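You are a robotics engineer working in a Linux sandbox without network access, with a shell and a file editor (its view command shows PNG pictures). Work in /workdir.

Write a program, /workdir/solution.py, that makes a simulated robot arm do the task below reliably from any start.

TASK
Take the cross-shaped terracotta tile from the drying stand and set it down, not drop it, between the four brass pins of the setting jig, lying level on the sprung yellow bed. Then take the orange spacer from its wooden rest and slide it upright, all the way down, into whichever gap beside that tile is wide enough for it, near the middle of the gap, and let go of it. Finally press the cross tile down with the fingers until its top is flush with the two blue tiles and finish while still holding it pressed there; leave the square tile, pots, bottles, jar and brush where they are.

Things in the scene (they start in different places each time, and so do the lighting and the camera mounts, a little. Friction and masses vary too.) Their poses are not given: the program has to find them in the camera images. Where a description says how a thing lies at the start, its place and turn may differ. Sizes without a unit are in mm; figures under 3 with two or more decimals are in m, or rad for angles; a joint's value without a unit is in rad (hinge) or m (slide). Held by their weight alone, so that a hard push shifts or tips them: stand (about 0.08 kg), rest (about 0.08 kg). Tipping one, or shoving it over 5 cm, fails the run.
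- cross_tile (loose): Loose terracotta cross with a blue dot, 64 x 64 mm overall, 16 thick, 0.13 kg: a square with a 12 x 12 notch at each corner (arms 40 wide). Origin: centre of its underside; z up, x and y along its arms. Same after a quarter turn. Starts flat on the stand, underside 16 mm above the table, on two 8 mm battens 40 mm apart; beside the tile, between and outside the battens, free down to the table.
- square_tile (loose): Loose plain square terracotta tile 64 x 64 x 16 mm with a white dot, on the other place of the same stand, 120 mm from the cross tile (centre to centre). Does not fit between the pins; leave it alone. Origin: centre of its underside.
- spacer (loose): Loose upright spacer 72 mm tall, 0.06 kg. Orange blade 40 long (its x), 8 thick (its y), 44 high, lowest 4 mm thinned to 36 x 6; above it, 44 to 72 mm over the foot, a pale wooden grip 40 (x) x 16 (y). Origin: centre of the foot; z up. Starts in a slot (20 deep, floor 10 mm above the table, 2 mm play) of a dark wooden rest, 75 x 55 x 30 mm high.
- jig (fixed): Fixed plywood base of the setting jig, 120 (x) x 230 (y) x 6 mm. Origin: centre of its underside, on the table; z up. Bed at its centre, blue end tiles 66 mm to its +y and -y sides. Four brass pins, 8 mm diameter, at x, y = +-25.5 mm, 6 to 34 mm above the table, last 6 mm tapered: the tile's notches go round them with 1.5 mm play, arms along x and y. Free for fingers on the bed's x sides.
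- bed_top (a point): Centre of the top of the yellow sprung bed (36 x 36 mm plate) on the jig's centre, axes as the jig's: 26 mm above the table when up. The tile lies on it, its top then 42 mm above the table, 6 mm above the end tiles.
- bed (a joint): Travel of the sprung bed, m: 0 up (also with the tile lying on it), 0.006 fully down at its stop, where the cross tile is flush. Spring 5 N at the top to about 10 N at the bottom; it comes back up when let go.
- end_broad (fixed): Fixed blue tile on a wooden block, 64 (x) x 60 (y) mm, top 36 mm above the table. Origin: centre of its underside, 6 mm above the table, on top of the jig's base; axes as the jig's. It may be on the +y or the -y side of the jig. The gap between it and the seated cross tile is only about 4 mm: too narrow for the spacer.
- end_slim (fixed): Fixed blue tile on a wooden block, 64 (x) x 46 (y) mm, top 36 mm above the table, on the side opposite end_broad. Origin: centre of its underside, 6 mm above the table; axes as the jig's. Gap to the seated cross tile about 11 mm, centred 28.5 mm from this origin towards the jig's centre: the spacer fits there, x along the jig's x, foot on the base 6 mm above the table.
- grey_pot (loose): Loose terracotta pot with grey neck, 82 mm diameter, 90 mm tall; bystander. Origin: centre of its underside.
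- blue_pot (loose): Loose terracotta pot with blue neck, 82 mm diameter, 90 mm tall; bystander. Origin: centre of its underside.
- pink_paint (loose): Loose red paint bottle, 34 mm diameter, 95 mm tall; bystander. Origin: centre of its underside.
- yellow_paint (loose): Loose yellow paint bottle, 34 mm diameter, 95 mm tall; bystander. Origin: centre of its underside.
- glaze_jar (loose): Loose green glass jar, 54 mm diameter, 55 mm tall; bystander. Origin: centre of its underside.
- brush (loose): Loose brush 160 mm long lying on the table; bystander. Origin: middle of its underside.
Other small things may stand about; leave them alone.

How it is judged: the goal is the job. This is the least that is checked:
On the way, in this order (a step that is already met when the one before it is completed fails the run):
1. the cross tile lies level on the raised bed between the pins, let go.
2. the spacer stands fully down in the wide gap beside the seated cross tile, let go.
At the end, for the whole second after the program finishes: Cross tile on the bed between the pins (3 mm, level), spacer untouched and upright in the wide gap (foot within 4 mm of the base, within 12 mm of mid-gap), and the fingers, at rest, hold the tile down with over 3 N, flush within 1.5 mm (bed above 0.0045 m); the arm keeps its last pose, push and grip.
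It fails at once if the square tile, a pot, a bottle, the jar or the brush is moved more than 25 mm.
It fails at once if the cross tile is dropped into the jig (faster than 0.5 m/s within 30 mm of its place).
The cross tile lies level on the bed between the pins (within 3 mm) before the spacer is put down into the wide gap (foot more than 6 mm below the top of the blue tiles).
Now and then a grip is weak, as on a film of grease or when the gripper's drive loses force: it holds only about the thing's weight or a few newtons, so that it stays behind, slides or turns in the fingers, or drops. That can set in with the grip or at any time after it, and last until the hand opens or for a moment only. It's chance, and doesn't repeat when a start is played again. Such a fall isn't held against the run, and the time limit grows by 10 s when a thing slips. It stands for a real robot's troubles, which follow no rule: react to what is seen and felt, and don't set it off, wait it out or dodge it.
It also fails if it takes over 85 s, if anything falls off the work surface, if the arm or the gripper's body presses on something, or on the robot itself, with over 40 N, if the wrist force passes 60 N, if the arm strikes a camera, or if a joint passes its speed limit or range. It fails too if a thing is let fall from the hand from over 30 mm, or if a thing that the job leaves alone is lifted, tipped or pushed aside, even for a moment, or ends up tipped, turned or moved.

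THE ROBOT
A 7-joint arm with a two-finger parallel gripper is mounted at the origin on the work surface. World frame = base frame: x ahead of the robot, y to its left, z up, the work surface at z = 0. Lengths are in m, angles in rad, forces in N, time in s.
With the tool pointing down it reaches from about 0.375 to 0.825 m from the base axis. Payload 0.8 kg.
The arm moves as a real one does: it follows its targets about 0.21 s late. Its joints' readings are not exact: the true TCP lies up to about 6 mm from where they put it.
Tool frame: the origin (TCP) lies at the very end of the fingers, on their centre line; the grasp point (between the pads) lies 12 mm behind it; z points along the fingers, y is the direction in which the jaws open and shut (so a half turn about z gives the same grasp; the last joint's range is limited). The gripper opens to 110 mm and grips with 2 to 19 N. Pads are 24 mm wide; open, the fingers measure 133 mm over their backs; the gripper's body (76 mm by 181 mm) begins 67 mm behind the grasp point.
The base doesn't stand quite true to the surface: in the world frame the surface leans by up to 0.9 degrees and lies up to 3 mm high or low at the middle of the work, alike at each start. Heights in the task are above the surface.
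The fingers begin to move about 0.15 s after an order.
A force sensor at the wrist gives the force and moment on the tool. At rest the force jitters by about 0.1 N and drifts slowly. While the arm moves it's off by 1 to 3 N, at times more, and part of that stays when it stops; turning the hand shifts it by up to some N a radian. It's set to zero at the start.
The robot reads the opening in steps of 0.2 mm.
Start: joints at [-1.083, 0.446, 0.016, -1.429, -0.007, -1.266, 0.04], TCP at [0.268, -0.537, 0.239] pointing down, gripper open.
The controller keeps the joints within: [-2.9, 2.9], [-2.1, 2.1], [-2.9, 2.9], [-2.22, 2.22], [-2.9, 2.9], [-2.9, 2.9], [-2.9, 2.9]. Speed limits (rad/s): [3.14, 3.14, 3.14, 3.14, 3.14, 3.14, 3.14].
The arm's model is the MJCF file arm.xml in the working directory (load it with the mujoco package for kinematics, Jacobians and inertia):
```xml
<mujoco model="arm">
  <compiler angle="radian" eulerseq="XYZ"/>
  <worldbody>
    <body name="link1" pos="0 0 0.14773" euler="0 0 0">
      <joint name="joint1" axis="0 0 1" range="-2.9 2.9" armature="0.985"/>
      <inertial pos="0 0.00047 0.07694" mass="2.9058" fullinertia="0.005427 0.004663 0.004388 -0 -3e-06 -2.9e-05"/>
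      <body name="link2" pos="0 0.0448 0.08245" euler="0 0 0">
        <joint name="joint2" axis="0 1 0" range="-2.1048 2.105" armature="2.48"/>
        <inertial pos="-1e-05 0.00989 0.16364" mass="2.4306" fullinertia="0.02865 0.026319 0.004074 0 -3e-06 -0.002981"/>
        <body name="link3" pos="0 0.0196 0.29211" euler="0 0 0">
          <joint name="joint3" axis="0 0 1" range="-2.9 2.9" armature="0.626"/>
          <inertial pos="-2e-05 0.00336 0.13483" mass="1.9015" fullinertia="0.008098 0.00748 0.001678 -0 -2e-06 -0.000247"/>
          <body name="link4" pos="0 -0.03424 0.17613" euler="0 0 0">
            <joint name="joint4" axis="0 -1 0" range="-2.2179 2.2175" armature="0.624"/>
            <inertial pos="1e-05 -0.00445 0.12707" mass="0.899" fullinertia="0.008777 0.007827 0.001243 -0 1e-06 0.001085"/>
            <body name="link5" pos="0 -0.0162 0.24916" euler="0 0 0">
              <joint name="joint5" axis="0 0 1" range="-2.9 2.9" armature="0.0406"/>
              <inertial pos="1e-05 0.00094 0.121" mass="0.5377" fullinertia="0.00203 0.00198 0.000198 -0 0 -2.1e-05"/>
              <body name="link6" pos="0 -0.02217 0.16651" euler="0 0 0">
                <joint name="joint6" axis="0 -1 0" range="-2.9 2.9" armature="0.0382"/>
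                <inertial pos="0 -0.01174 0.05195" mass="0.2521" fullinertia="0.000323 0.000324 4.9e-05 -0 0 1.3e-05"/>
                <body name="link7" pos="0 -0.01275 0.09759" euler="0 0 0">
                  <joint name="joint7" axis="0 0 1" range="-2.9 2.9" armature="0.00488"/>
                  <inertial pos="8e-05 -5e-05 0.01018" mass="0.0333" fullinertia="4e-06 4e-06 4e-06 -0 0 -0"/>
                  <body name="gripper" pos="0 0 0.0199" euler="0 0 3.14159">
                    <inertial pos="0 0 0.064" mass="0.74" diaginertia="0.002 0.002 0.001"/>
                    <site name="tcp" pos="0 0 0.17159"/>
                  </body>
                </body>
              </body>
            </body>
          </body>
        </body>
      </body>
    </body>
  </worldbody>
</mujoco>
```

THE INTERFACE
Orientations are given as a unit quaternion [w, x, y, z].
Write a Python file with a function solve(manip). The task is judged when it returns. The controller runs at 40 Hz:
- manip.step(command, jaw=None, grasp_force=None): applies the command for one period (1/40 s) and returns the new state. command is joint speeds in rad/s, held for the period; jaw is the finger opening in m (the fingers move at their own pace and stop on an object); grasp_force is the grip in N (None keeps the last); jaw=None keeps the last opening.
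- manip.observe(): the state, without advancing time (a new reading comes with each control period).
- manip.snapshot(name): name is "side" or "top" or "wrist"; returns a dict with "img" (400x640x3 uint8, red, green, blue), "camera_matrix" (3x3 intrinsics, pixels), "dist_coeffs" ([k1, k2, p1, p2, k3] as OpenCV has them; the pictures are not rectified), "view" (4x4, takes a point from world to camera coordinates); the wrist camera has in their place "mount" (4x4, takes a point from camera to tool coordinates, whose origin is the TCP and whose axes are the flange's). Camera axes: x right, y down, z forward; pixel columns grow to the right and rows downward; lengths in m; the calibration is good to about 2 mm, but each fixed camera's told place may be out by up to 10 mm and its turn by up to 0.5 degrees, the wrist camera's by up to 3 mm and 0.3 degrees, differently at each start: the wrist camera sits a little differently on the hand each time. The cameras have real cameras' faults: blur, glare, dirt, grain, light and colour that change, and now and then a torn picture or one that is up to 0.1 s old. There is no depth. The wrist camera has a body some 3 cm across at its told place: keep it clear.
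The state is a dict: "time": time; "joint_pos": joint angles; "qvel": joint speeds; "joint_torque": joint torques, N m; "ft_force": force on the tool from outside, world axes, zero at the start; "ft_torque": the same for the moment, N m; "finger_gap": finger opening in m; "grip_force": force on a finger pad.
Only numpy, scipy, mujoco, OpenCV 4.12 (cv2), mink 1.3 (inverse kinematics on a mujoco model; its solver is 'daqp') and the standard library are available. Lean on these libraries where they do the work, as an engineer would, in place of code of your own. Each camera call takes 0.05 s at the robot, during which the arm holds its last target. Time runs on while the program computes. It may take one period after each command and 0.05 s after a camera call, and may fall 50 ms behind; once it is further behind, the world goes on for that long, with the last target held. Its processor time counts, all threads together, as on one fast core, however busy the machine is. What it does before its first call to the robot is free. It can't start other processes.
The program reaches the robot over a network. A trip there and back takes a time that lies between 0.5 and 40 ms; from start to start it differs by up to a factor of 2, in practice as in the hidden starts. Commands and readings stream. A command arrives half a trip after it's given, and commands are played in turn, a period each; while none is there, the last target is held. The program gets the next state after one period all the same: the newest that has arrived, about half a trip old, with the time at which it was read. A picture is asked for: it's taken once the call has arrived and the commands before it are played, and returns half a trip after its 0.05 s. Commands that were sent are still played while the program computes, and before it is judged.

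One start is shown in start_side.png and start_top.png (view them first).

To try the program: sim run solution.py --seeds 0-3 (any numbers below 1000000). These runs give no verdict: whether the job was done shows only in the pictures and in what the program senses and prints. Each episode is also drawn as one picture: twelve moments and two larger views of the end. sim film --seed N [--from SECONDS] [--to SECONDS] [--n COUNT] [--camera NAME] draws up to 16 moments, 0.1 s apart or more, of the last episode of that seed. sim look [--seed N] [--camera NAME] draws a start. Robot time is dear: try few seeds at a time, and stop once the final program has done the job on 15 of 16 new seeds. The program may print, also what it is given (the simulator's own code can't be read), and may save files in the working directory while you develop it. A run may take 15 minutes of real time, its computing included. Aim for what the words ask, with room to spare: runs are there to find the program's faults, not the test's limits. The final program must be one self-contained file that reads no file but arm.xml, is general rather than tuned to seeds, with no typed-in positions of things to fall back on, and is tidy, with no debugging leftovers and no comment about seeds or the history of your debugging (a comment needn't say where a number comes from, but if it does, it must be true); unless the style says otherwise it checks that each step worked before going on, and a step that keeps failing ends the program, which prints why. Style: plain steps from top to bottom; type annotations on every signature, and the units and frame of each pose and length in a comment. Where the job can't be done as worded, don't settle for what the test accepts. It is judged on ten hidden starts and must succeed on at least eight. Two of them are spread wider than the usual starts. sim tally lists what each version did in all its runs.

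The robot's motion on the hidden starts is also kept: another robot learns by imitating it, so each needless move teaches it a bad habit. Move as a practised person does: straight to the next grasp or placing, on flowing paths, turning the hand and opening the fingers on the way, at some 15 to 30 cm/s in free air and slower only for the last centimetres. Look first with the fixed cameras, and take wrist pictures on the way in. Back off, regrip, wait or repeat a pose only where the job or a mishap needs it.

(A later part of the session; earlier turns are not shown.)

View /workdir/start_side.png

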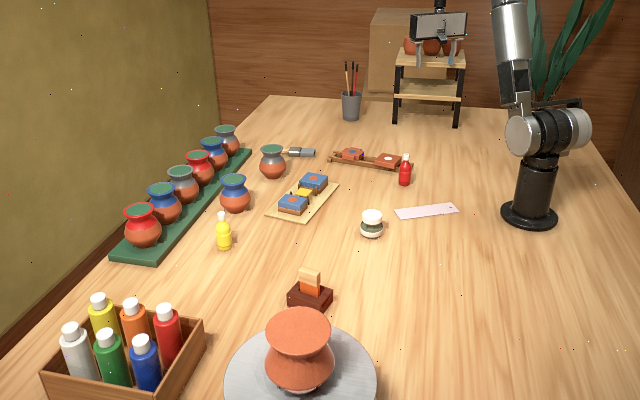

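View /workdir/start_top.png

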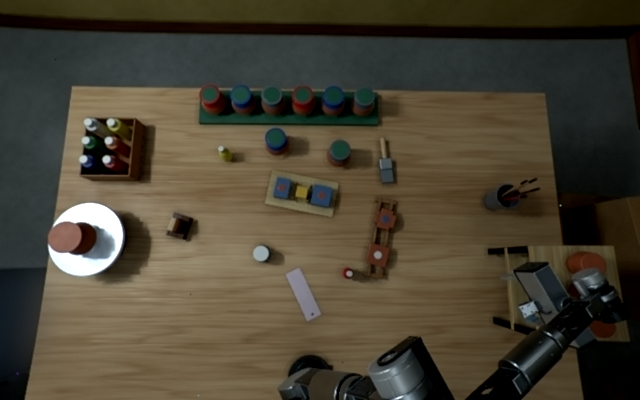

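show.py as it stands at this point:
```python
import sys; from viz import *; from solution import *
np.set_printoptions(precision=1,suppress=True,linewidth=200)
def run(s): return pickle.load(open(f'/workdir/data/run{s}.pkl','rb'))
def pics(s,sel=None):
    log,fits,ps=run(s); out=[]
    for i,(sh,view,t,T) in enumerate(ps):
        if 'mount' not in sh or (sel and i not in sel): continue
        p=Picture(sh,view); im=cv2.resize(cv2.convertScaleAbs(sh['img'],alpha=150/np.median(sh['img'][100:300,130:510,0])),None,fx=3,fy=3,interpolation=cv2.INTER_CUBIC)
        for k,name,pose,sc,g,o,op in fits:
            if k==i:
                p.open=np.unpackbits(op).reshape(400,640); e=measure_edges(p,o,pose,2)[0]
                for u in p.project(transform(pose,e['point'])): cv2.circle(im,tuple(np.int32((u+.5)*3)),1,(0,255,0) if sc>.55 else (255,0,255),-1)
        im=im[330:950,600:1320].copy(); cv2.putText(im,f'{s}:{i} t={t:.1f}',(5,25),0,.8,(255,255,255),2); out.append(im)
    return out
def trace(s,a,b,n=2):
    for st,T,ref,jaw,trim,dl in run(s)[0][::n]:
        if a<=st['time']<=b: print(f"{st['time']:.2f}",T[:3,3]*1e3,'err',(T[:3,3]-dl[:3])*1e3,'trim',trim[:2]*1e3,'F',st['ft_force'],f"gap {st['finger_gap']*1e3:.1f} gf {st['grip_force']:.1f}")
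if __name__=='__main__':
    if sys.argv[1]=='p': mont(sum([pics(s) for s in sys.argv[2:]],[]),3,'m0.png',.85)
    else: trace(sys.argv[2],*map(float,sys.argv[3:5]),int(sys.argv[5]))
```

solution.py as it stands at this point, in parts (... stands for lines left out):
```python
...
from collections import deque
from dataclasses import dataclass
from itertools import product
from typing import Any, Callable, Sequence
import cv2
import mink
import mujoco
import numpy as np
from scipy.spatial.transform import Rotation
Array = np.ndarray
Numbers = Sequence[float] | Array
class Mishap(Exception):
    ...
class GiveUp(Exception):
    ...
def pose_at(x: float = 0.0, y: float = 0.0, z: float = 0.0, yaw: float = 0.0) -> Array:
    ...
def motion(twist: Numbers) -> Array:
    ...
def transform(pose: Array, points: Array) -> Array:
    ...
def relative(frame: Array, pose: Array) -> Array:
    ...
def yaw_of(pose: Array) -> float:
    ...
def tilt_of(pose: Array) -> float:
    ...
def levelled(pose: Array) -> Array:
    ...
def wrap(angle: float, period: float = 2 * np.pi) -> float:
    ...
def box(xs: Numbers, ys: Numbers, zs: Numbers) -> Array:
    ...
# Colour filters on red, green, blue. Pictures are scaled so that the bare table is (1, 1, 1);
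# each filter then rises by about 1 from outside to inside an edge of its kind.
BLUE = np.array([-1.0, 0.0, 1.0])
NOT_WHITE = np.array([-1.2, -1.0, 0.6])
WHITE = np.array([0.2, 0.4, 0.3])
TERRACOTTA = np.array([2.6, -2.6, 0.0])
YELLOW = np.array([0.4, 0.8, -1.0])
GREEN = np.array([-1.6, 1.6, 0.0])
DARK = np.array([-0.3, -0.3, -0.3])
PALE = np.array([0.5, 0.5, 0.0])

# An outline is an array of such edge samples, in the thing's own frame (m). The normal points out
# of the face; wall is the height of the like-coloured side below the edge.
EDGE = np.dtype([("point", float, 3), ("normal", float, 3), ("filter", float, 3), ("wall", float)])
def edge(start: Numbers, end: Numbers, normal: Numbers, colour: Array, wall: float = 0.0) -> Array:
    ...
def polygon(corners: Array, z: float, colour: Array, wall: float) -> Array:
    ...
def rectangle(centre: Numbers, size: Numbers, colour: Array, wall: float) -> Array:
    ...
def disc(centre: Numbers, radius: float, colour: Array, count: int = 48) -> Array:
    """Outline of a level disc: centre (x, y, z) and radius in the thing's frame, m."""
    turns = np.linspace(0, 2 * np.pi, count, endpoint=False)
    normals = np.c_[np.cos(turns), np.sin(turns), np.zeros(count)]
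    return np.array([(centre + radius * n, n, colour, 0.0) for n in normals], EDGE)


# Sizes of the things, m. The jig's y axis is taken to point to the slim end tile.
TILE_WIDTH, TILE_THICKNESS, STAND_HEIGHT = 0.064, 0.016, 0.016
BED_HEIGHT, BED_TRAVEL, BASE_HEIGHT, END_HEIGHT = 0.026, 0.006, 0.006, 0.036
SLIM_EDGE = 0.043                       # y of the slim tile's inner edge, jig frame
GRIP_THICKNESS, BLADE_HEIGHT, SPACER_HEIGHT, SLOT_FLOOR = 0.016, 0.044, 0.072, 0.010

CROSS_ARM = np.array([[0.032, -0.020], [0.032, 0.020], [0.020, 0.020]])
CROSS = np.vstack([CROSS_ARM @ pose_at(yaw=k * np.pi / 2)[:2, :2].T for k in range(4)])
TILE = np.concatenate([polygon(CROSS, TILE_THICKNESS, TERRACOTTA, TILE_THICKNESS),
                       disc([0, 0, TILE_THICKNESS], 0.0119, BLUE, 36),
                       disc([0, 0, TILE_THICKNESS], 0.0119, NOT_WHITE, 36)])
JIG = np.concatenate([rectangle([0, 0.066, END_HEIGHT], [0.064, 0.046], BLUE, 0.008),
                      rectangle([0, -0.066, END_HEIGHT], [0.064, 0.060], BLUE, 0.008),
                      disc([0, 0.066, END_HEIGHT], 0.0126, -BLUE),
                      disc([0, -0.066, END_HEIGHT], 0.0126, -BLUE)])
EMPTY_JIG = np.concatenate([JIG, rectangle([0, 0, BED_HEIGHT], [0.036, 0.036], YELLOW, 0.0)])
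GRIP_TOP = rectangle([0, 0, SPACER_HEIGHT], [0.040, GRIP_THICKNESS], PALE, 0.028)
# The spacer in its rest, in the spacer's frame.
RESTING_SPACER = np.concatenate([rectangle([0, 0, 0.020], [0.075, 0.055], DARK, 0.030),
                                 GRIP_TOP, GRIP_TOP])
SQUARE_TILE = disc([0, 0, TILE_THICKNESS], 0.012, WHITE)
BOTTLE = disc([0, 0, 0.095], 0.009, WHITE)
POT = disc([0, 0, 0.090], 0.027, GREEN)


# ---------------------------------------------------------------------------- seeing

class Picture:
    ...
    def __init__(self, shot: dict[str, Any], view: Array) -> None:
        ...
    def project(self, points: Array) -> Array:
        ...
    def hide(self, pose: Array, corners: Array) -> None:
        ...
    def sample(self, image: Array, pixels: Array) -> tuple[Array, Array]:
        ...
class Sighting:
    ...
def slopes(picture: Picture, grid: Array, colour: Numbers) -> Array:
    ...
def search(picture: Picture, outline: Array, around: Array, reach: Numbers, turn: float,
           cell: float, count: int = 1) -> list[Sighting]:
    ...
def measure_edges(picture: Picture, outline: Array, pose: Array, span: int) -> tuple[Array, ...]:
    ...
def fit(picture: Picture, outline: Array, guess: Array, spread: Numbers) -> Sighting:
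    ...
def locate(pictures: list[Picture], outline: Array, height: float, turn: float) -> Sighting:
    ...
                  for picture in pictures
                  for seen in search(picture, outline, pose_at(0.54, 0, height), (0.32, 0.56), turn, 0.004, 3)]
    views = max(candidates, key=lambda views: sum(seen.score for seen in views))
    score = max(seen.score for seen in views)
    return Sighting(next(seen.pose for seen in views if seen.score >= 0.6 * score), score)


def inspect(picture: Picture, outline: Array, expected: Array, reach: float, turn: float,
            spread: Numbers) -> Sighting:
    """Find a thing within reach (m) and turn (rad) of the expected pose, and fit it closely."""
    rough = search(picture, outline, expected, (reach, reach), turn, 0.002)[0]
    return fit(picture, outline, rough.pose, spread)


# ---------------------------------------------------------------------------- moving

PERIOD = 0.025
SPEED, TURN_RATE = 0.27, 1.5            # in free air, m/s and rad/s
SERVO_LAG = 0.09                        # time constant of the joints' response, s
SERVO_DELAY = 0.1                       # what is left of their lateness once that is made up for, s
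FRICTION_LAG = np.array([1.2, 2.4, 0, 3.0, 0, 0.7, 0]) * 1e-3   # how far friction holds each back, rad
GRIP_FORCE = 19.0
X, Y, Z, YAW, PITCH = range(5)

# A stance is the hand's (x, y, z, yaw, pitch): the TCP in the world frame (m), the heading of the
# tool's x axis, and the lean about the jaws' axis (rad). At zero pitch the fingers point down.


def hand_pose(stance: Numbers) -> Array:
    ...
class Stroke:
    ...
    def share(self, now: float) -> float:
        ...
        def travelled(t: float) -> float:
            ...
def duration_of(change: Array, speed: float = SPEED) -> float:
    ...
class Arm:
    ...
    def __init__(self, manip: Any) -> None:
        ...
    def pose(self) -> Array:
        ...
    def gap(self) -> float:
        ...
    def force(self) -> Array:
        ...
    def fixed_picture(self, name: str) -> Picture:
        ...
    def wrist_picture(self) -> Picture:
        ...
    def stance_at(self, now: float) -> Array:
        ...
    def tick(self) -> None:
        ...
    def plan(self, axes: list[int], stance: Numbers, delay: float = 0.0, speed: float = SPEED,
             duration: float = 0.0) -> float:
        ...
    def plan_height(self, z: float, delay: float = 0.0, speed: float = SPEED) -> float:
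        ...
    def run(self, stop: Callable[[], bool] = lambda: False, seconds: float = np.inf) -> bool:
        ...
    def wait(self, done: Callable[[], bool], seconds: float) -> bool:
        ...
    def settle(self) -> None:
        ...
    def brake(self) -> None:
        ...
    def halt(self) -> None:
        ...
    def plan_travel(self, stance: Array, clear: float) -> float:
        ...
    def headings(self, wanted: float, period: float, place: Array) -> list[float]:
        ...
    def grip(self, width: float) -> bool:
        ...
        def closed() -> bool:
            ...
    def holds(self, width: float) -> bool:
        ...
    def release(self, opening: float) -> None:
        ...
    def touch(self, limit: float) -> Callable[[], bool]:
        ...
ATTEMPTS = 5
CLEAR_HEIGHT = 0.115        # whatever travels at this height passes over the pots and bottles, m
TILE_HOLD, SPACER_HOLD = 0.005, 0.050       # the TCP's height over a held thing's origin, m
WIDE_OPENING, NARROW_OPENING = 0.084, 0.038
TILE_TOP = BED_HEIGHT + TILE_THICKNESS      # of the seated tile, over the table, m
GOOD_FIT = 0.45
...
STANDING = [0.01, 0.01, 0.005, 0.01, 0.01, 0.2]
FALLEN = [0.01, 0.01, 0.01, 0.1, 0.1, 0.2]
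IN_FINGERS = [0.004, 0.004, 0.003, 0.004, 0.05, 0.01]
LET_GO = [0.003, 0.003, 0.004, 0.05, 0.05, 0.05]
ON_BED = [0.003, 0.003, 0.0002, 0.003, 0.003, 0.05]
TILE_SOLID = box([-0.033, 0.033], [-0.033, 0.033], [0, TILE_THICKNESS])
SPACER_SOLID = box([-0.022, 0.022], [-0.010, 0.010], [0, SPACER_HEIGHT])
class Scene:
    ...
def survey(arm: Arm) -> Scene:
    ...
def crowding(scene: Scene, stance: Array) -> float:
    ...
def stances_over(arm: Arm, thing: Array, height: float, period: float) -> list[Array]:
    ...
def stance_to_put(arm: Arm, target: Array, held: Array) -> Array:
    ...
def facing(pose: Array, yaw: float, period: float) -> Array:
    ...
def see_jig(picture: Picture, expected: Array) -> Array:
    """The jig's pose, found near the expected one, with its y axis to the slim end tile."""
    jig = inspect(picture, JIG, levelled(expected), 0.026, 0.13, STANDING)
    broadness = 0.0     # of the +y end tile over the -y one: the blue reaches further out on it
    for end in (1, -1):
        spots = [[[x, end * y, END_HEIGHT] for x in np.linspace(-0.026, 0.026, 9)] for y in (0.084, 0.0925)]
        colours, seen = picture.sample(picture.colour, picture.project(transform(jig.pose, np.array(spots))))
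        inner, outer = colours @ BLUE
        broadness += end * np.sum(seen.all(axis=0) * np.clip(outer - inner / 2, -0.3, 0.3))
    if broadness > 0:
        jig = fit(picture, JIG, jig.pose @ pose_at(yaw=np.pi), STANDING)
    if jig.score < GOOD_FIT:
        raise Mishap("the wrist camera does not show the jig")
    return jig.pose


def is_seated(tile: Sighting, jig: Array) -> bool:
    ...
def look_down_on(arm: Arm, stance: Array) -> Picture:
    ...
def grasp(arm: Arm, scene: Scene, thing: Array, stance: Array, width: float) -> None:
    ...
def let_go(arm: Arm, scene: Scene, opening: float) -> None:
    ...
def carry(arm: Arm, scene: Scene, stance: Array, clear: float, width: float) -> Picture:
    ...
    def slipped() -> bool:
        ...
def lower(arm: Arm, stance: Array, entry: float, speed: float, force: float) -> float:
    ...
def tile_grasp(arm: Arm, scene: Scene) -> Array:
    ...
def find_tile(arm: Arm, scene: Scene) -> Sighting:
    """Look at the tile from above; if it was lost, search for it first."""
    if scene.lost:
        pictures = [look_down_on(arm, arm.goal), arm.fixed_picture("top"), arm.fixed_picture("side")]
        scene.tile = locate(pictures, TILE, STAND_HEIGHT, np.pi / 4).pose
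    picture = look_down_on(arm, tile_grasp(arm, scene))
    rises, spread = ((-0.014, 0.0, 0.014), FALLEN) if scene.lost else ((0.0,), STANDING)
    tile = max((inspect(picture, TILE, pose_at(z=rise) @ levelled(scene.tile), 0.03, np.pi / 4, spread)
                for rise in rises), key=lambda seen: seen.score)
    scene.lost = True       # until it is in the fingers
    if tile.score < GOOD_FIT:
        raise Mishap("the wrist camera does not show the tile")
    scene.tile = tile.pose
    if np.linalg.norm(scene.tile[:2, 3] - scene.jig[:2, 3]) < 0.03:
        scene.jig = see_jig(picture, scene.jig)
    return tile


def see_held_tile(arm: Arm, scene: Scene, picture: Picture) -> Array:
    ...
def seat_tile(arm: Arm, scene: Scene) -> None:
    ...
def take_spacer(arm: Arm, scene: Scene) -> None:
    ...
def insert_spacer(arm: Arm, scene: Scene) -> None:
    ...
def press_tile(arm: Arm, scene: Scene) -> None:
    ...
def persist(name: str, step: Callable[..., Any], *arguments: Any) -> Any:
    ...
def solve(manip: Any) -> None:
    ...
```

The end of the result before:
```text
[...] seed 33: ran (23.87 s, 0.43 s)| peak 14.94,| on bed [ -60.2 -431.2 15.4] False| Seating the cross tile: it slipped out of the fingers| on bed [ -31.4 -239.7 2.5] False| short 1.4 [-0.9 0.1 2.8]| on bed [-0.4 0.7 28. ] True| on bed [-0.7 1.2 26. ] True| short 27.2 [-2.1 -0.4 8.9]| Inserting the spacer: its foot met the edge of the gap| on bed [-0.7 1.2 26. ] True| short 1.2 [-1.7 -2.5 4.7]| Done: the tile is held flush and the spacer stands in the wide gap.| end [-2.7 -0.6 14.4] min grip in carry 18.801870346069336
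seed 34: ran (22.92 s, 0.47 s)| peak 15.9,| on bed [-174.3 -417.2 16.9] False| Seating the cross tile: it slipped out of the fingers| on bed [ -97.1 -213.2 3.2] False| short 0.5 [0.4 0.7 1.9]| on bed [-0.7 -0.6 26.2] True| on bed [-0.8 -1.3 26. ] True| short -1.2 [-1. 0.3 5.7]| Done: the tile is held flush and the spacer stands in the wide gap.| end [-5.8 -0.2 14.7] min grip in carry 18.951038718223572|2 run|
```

```bash
cd /workdir; grep -A22 -E '^seed 33:' all.txt | grep -E 'pic|seed'; grep -A12 -E '^seed 32:' all.txt | grep -E 'pic|seed'; python - <<'E'
from show import *
ims=pics(32,[3,4])+pics(33,[5,6,9,10])
mont(ims,3,'m0.png',.88)
ims=[]
for s in (30,31,32):
    ps=run(s)[2]; ims+=[p[0]['img'] for p in ps[-3:]]
mont(ims,3,'m1.png',1)
t=run(33)[2][9][2]; trace(33,t-.3,t+1.6,3); t=run(32)[2][3][2]; trace(32,t-.3,t+1,3)
E
```

View /workdir/pics/m0.png

View /workdir/pics/m1.png

```text
seed 33: ran (23.87 s, 0.43 s of it while the program computed)
      t=1.9 pic2 TILE [ 425.1 -352.5   15.4] yaw 14.1 tilt 0.2 score 1.00
      t=7.1 pic6 TILE [ 483.5 -167.9    2.5] yaw 7.0 tilt 2.6 score 1.00
      t=7.1 pic6 TILE [ 483.6 -168.1    3.2] yaw 7.0 tilt 3.1 score 1.00
      t=7.1 pic6 TILE [ 483.7 -168.3    3.7] yaw 6.9 tilt 3.4 score 1.00
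      t=10.7 pic7 TILE [551.9  62.8  57.7] yaw -99.5 tilt 1.9 score 0.92
      t=10.7 pic7 JIG [553.   68.4   3.5] yaw -7.8 tilt 0.6 score 0.98
      t=11.8 pic8 TILE [552.6  68.9  31.5] yaw -98.0 tilt 2.1 score 0.83
      t=14.0 pic9 RESTING_SPACER [379.8 344.9  15.3] yaw -21.3 tilt 0.4 score 0.80
      t=17.3 pic10 JIG [555.1  70.3   4. ] yaw -7.6 tilt 0.8 score 0.95
      t=17.3 pic10 TILE [554.5  71.2  30. ] yaw -8.1 tilt 0.7 score 0.84
      t=18.7 pic11 JIG [555.   70.4   4.1] yaw -7.7 tilt 0.8 score 0.98
      t=18.7 pic11 TILE [554.4  71.3  30.1] yaw -7.9 tilt 0.7 score 0.81
seed 32: ran (15.29 s, 0.38 s of it while the program computed)
      t=2.1 pic2 TILE [ 395.4 -298.7   18.5] yaw -26.4 tilt 0.1 score 0.98
      t=6.4 pic3 TILE [587.7 107.7  56.4] yaw -94.6 tilt 0.4 score 0.94
      t=6.4 pic3 JIG [588.3 106.4  -0.3] yaw -5.2 tilt 0.6 score 0.56
      t=7.4 pic4 TILE [589.9 106.7  59.4] yaw -95.1 tilt 7.8 score 1.00
      t=7.4 pic4 JIG [587.   99.7   8. ] yaw -6.2 tilt 0.2 score 0.68
      t=7.4 pic4 JIG [587.  100.    7.4] yaw 173.8 tilt 0.5 score 0.85
13.67 [390.1 330.9 117.1] err [1.2 0.9 2.1] trim [0. 0.] F [-1.8  1.1 -0.3] gap 84.0 gf 0.0
13.74 [385.  339.1 117. ] err [1.4 0.7 2. ] trim [0. 0.] F [-0.7 -0.3 -0.6] gap 84.0 gf 0.0
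13.82 [382.1 343.7 116.7] err [1.2 1.  1.7] trim [0. 0.] F [ 0.1  0.2 -0.1] gap 84.0 gf 0.0
13.89 [380.4 345.5 116.6] err [0.4 1.6 1.6] trim [0. 0.] F [-0.   0.3 -0.4] gap 84.0 gf 0.0
13.97 [380.  345.9 116.6] err [0.  1.9 1.6] trim [0. 0.] F [-0.3 -0.  -0.5] gap 84.0 gf 0.0
14.09 [380.  345.9 116.5] err [0.  1.9 1.5] trim [0. 0.] F [-0.3  0.1 -0.2] gap 84.0 gf 0.0
14.17 [380.1 346.  116.4] err [0.1 2.  1.4] trim [0. 0.] F [-0.1 -0.2  0.2] gap 84.0 gf 0.0
14.24 [380.6 346.6 113.8] err [0.6 2.4 0.5] trim [0. 0.] F [1.3 0.2 0.6] gap 78.3 gf 0.0
14.32 [380.2 346.4 105.9] err [ 0.3  1.9 -1.3] trim [0. 0.] F [ 0.6 -0.5 -0. ] gap 68.6 gf 0.0
14.39 [379.4 345.8  93.7] err [-0.3  1.  -2.9] trim [0. 0.] F [ 0.4 -0.4  1.1] gap 58.1 gf 0.0
14.47 [378.7 345.2  80.6] err [-1.1  0.4 -3.3] trim [0. 0.] F [ 0.3 -0.4 -0.6] gap 47.5 gf 0.0
14.54 [378.  344.7  70.1] err [-1.7 -0.2 -3.1] trim [0. 0.] F [-0.7 -0.  -1.6] gap 40.1 gf 0.0
14.62 [377.6 344.4  64.5] err [-2.1 -0.5 -2.6] trim [0. 0.] F [-0.4 -0.6 -1.1] gap 38.5 gf 0.0
14.69 [378.1 344.6  63.4] err [-1.7 -0.3 -1.9] trim [0. 0.] F [ 0.  -0.2 -0.2] gap 38.1 gf 0.0
14.77 [378.2 344.6  63.4] err [-1.6 -0.3 -1.8] trim [0. 0.] F [-0.2 -0.  -0.3] gap 38.1 gf 0.0
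14.84 [378.2 344.6  63.5] err [-1.5 -0.3 -1.8] trim [0. 0.] F [-0.1 -0.3 -0.1] gap 32.2 gf 0.0
14.92 [378.2 344.6  63.5] err [-1.5 -0.3 -1.8] trim [0. 0.] F [ 0.  -0.1 -0. ] gap 22.6 gf 0.0
14.99 [378.3 344.5  63.5] err [-1.5 -0.4 -1.8] trim [0. 0.] F [-0.1 -0.2  0.3] gap 15.9 gf 18.8
15.07 [378.3 344.6  63.5] err [-1.5 -0.3 -1.8] trim [0. 0.] F [-0.2  0.  -0.2] gap 15.9 gf 18.8
15.14 [378.4 344.7  63.9] err [-1.3 -0.2 -1.4] trim [0. 0.] F [-0.9 -0.4 -0.9] gap 15.9 gf 18.8
15.22 [379.5 345.1  66.6] err [-0.3  0.2  0.5] trim [0. 0.] F [-0.4 -0.4 -1.5] gap 15.9 gf 18.8
15.29 [380.3 345.4  73.4] err [0.6 0.5 2.8] trim [0. 0.] F [-0.8 -0.3 -0.5] gap 15.9 gf 18.8
15.37 [380.7 345.5  85.7] err [0.9 0.6 4.8] trim [0. 0.] F [ 0.2 -0.9 -1. ] gap 15.9 gf 18.8
15.44 [380.9 345.5 103.1] err [1.2 0.6 6.1] trim [0. 0.] F [-0.3  1.1 -1.9] gap 15.9 gf 18.8
15.52 [381.4 345.7 123.3] err [1.6 0.8 6.7] trim [0. 0.] F [-1.1  0.7 -0.9] gap 15.9 gf 18.8
6.11 [591.3 108.6  99.3] err [ 3.6  1.3 -1. ] trim [0. 0.] F [1.2 0.6 0.4] gap 63.8 gf 19.0
6.18 [591.3 109.   82.8] err [ 3.3  1.  -0.8] trim [0. 0.] F [ 0.  -1.3 -1. ] gap 63.8 gf 19.0
6.26 [589.6 108.6  68.8] err [ 1.6  0.6 -0.8] trim [0. 0.] F [-0.8 -0.4 -2.6] gap 63.8 gf 19.0
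6.33 [588.2 108.3  61.6] err [ 0.2  0.3 -0.8] trim [0. 0.] F [-0.2  0.5 -2.4] gap 63.8 gf 19.0
6.41 [587.8 108.1  60.4] err [-0.2  0.1 -0.6] trim [0. 0.] F [-0.2  0.1 -1.2] gap 63.8 gf 19.0
6.53 [587.9 108.1  60.4] err [-0.1  0.1 -0.6] trim [0. 0.] F [-0.7 -0.2 -1.2] gap 63.8 gf 19.0
6.61 [588.3 108.2  60.4] err [ 0.3  0.2 -0.6] trim [0. 0.] F [-0.5 -0.  -0.7] gap 63.8 gf 19.0
6.68 [588.8 108.3  58.6] err [ 0.8  0.6 -0.2] trim [0. 0.] F [-0.7  0.  -0.2] gap 63.8 gf 19.0
6.76 [588.7 107.8  52. ] err [ 0.4  0.8 -0.4] trim [0. 0.] F [-0.5  0.6 -1.3] gap 63.8 gf 19.0
6.83 [588.  106.5  44.1] err [-0.5  0.  -0.6] trim [0. 0.] F [-1.6 -2.1  6.8] gap 63.8 gf 19.0
6.91 [588.  105.8  40.5] err [-0.4 -0.6  2.4] trim [0. 0.] F [-4.6 -1.3 20.3] gap 63.8 gf 19.1
6.98 [587.8 105.8  40.9] err [-0.7 -0.5  2.3] trim [0. 0.] F [-0.1  0.7 -2.5] gap 63.8 gf 19.0
7.06 [585.7 105.3  43.7] err [-2.8 -1.  -2.4] trim [0. 0.] F [-0.6  0.5 -2. ] gap 63.8 gf 19.0
7.13 [585.  105.2  49.8] err [-3.4 -1.2 -2. ] trim [0. 0.] F [-0.4 -0.6 -2.8] gap 63.8 gf 19.0
7.21 [587.4 105.6  57.4] err [-1.1 -0.8 -0.6] trim [0. 0.] F [ 0.   0.3 -0.7] gap 63.8 gf 19.0
7.28 [589.8 106.2  61.3] err [ 1.4 -0.2  0.7] trim [0. 0.] F [-0.2  0.1 -0.5] gap 63.8 gf 19.0
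7.36 [590.2 106.4  61.7] err [ 1.9 -0.   1. ] trim [0. 0.] F [-0.5 -0.4 -1.3] gap 63.8 gf 19.0
```

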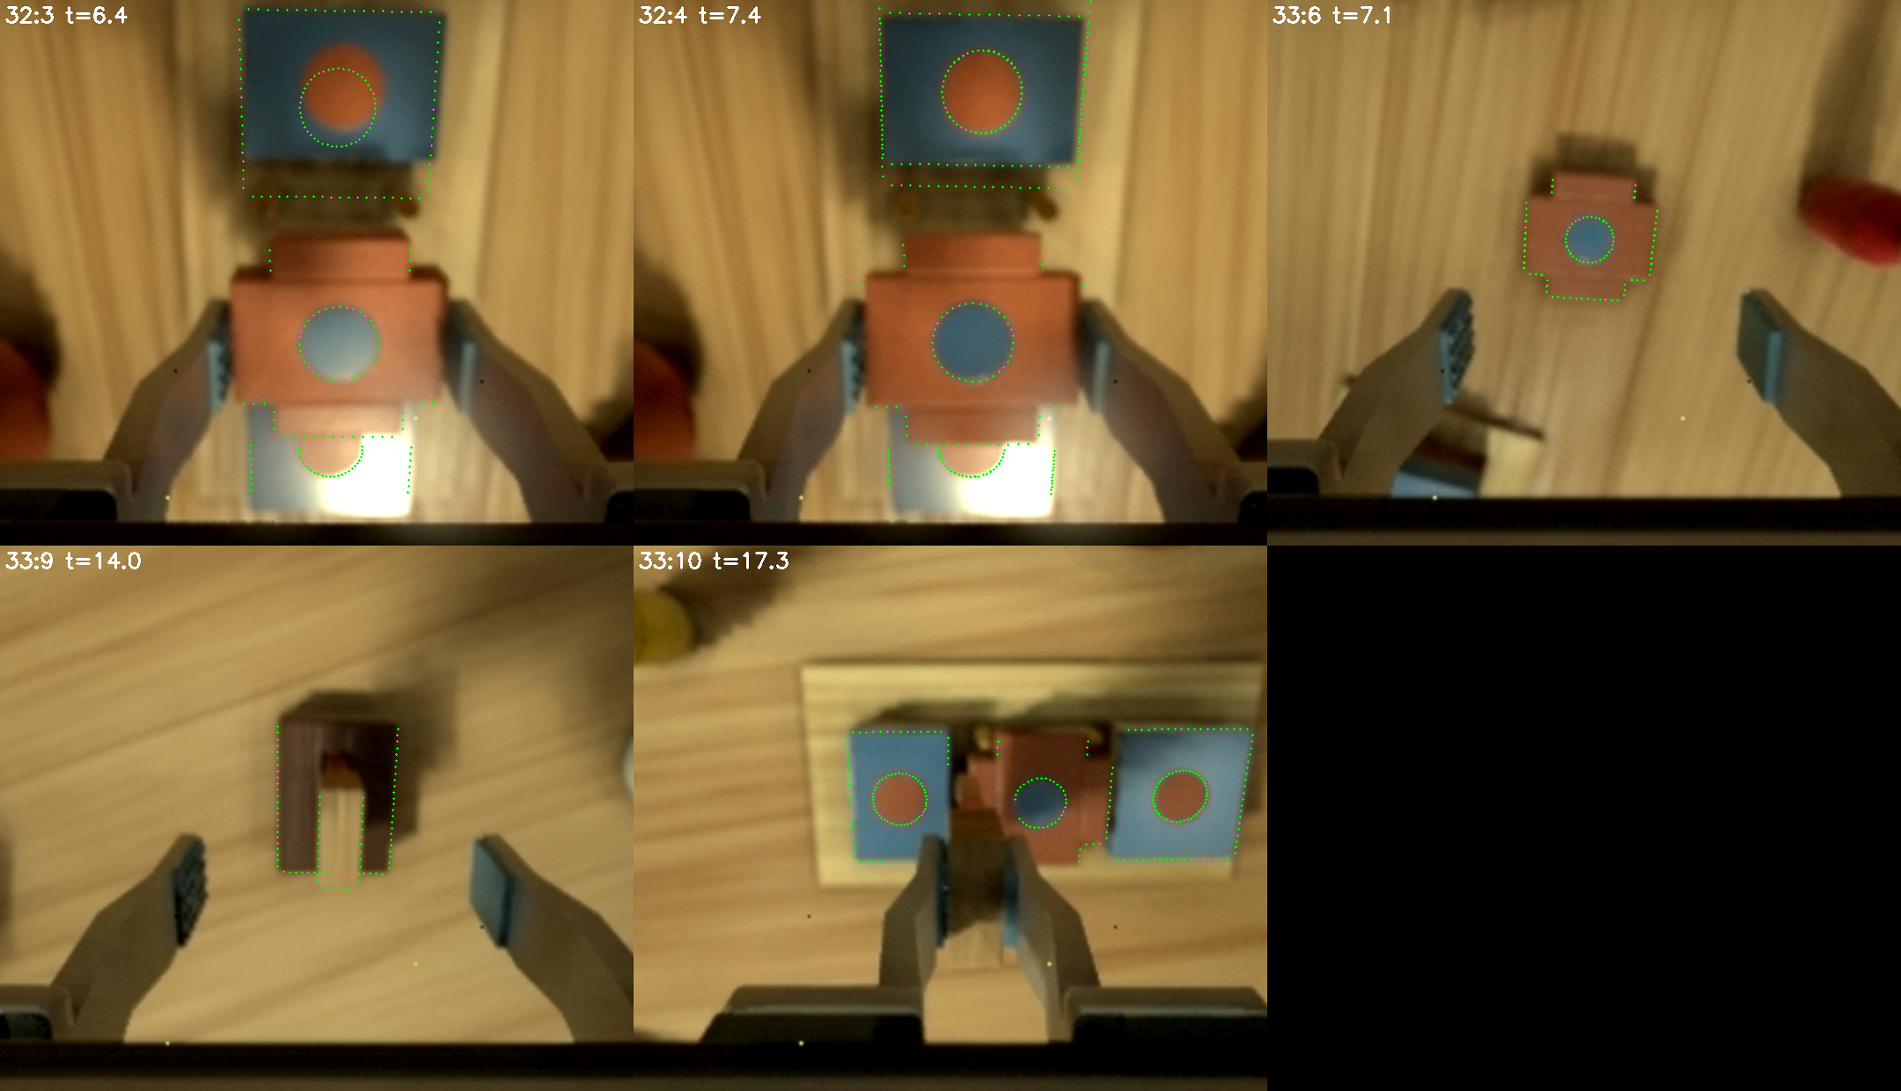

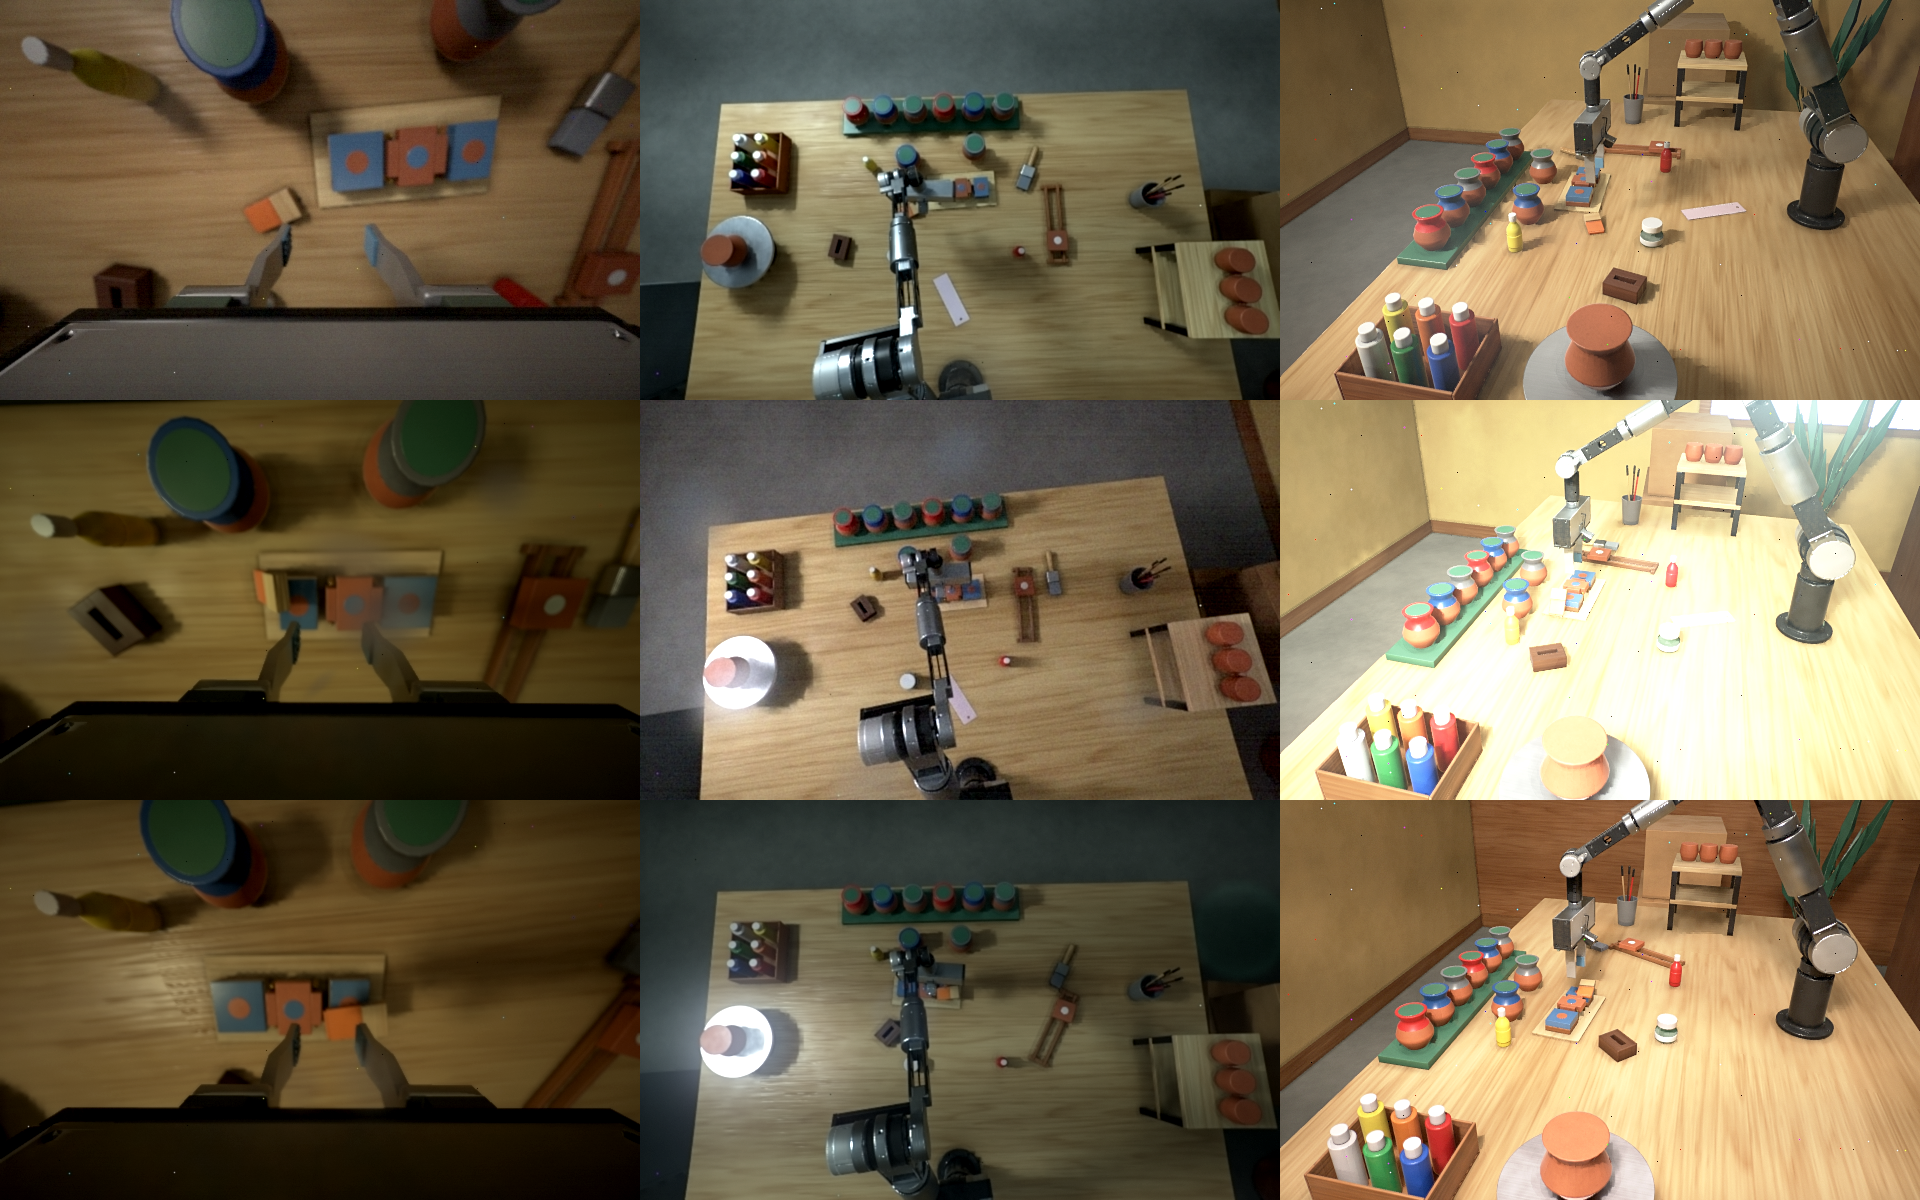

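```bash
cd /workdir; python - <<'E'
s=open('part_vision.py').read()
a=s.index('JIG = np.concatenate([rect'); b=s.index('EMPTY_JIG =')
s=s[:a]+'''END_DOTS = np.concatenate([disc([0, y, END_HEIGHT], 0.0126, -BLUE) for y in (-0.066, 0.066)])
JIG = np.concatenate([rectangle([0, 0.066, END_HEIGHT], [0.064, 0.046], BLUE, 0.008),
                      rectangle([0, -0.066, END_HEIGHT], [0.064, 0.060], BLUE, 0.008), END_DOTS])
# The part of the jig that looks the same from either end.
EVEN_JIG = JIG[(JIG["wall"] == 0) | (np.abs(np.abs(JIG["point"][:, 1]) - 0.066) < 0.022)]
'''+s[b:]
s=s.replace('SQUARE_TILE =','''# The spacer on its broad side: origin at the foot, x towards the grip, z out of the upper side.
BLADE_SIDE = rectangle([BLADE_HEIGHT / 2, 0, 0.004], [BLADE_HEIGHT, SPACER_WIDTH], ORANGE, 0.0)
LYING_SPACER = np.concatenate([BLADE_SIDE, rectangle([0.058, 0, 0.008], [0.028, SPACER_WIDTH], PALE, 0.0)])
SQUARE_TILE =''').replace('GREEN = np','ORANGE = np.array([1.5, -0.8, -0.7])\nGREEN = np')
s=s.replace('GRIP_THICKNESS, BLADE_HEIGHT, SPACER_HEIGHT, SLOT_FLOOR = 0.016, 0.044, 0.072, 0.010','SPACER_WIDTH, SPACER_HEIGHT, BLADE_HEIGHT, GRIP_THICKNESS = 0.040, 0.072, 0.044, 0.016\nSLOT_FLOOR = 0.010                      # of the rest, over the table').replace('[0.040, GRIP_THICKNESS]','[SPACER_WIDTH, GRIP_THICKNESS]')
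open('part_vision.py','w').write(s)
s=open('part_task.py').read()
a=s.index('def inspect('); b=s.index('# ---------------------------------------------------------------------------- moving')
s=s[:a]+'''def inspect(picture: Picture, outline: Array, expected: Array, reach: float, turn: float,
            spread: Numbers, rises: Numbers = (0.0, 0.007, -0.007)) -> Sighting:
    """Find a thing within reach (m) and turn (rad) of the expected pose, and fit it closely.

    The search is repeated at each rise (m) over the expected height until the fit is convincing.
    """
    found = []
    for rise in rises:
        rough = search(picture, outline, pose_at(z=rise) @ expected, (reach, reach), turn, 0.002)[0]
        found.append(fit(picture, outline, rough.pose, spread))
        if found[-1].score > 0.85:
            break
    return max(found, key=lambda seen: seen.score)


'''+s[b:]
s=s.replace('jig = inspect(picture, JIG, levelled(expected), 0.026, 0.13, STANDING)','jig = inspect(picture, EVEN_JIG, expected, 0.026, 0.13, STANDING)')
s=s.replace('''    if broadness > 0:
        jig = fit(picture, JIG, jig.pose @ pose_at(yaw=np.pi), STANDING)
''','''    jig = fit(picture, JIG, jig.pose @ pose_at(yaw=np.pi if broadness > 0 else 0.0), STANDING)
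''')
s=s.replace('''    rises, spread = ((-0.014, 0.0, 0.014), FALLEN) if scene.lost else ((0.0,), STANDING)
    tile = max((inspect(picture, TILE, pose_at(z=rise) @ levelled(scene.tile), 0.03, np.pi / 4, spread)
                for rise in rises), key=lambda seen: seen.score)
''','''    tile = inspect(picture, TILE, scene.tile, 0.03, np.pi / 4, FALLEN if scene.lost else STANDING,
                   rises=(0.0, -0.014, 0.014))
''')
open('part_task.py','w').write(s)
E
cat part_vision.py part_task.py > solution.py; cat > t9.py <<'E'
from show import *
import time
cv2.setNumThreads(1)
for s in list(range(24))+[30,31,32,34]:
    log,fits,ps=run(s); out=[]
    for k in sorted({f[0] for f in fits if f[1]=='JIG'}):
        f=[f for f in fits if f[0]==k and f[1]=='JIG'][-1]; p=Picture(*ps[k][:2]); p.open=np.unpackbits(f[6]).reshape(400,640)
        for fl in (0,np.pi):
            t=time.time(); j=see_jig(p,pose_at(f[2][0,3]+.008,f[2][1,3]-.01,0,yaw_of(f[2])+fl+.04)); dt=time.time()-t
            r=relative(f[2],j); out.append(f"{np.linalg.norm(r[:2,3])*1e3:.1f}/{abs(np.degrees(yaw_of(r))):.0f}/{fit(p,JIG,j,STANDING).score:.2f}/{dt*1e3:.0f}")
    print(s,*out)
ims=[]
for s in (30,31,32):
    log,fits,ps=run(s); P=[Picture(*x[:2]) for x in ps[-3:]]; P[0].open[300:]=0
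    t=time.time(); c=locate(P,LYING_SPACER,.015,np.pi); print(c.pose[:3,3],yaw_of(c.pose),c.score,time.time()-t)
    for fl in (0,1):
        e=c.pose@pose_at(.044*fl,yaw=np.pi*fl)
        r=inspect(P[0],LYING_SPACER,e,.03,.5,FALLEN,(0,-.012,.015,.03)); print('  ',r.pose[:3,3]*1e3,np.degrees([yaw_of(r.pose),tilt_of(r.pose)]),r.score)
        im=cv2.resize(cv2.convertScaleAbs(ps[-3][0]['img'],alpha=1.6),None,fx=3,fy=3,interpolation=cv2.INTER_CUBIC)
        for u in P[0].project(transform(r.pose,LYING_SPACER['point'])): cv2.circle(im,tuple(np.int32((u+.5)*3)),1,(0,255,0),-1)
        ims.append(im[450:780,660:1260])
mont(ims,2,'m0.png',1)
E
python t9.py
```

View /workdir/pics/m0.png

```text
0 0.3/0/0.99/21 0.3/0/0.99/18 0.4/0/0.97/18 0.3/0/0.97/18
1 0.1/0/0.95/17 0.1/0/0.93/17 0.6/0/0.80/44 0.7/0/0.80/44
2 0.4/0/0.93/18 0.3/0/0.93/18 0.2/0/0.96/18 0.1/0/0.96/16
3 0.0/0/0.81/41 0.0/0/0.80/42 0.2/0/0.97/16 0.2/0/0.97/15
4 0.2/0/0.76/41 0.2/0/0.76/42 0.4/0/0.90/18 0.4/0/0.90/18
5 0.2/0/0.99/19 0.2/0/0.98/17 0.1/0/1.00/16 0.1/0/1.00/17
6 0.3/0/0.95/16 0.3/0/0.96/14 0.4/0/1.00/13 0.5/0/0.98/15
7 0.2/0/0.99/18 0.2/0/0.99/17 0.1/0/1.00/17 0.1/0/1.00/16
8 0.8/0/0.95/18 0.8/0/0.96/15 0.0/0/0.98/17 0.0/0/0.99/18
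9 0.1/0/0.94/18 0.1/0/0.95/16 0.2/0/0.96/17 0.2/0/0.96/18
10 0.6/0/0.72/42 0.6/0/0.74/41 0.3/0/0.87/42 0.3/0/0.86/39
11 0.2/0/0.90/40 0.3/0/0.92/40 0.1/0/0.99/16 0.2/0/0.99/15
12 0.2/0/0.96/17 0.2/0/0.97/15 0.5/0/0.90/15 0.5/0/0.90/17
13 0.1/0/0.97/16 0.1/0/0.97/18 0.4/0/1.00/14 0.4/0/1.00/17
14 0.2/0/1.00/15 0.2/0/0.99/17 0.2/0/0.99/18 0.2/0/0.99/17 0.2/0/0.98/15 0.2/0/0.98/15
15 0.1/0/1.00/15 0.2/0/1.00/17 0.2/0/0.98/16 0.2/0/0.99/17
16 0.2/0/1.00/16 0.2/0/1.00/17 0.1/0/1.00/16 0.1/0/1.00/16
17 0.4/0/0.92/17 0.5/0/0.93/17 0.6/0/0.96/16 0.6/0/0.97/16
18 0.2/0/0.92/16 0.2/0/0.90/17 0.5/0/0.99/17 0.5/0/0.99/16
19 0.5/0/0.93/16 0.5/0/0.93/16 0.4/0/0.99/17 0.4/0/0.99/17
20 0.6/0/0.87/42 0.6/0/0.87/41 0.2/0/0.97/17 0.2/0/0.96/15
21 0.4/0/0.86/42 0.4/0/0.86/15 0.8/0/0.78/17 0.8/0/0.80/18
22 0.9/0/0.91/17 0.9/0/0.92/17 0.4/0/0.84/16 0.3/0/0.84/16 0.3/0/0.88/16 0.3/0/0.86/16
23 0.4/0/0.90/17 0.4/0/0.91/17 0.6/0/0.95/17 0.6/0/0.96/16
30 0.0/0/0.97/17 0.0/0/0.96/16
31 0.1/0/0.77/17 0.1/0/0.78/18
32 6.6/179/0.80/18 6.6/179/0.80/17 0.0/0/0.82/16 0.0/0/0.82/18
34 0.0/0/0.94/16 0.0/0/0.93/17 0.1/0/0.88/17 0.1/0/0.88/16
[0.5 0.2 0. ] -1.0471975511965979 0.7093478260869566 0.21506881713867188
   [533.5 193.   11. ] [-66.    7.2] 0.8586956521739131
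   [552.2 151.8  24.3] [112.   13.1] 0.5971391110316567
[0.5 0.1 0. ] 0.0 0.39108695652173914 0.21506881713867188
   [514.1  52.3  26.5] [-1.7  8.6] 0.442016277840172
   [562.   58.4  -0.2] [175.5   1.8] 0.34530427406771463
[0.6 0.1 0. ] -1.5707963267948966 0.6428260869565218 0.18249726295471191
   [562.5  64.2  43.2] [-90.1   3.1] 0.7793990000002627
   [560.6  21.9  42.6] [82.3  5.7] 0.4818923432325971
```

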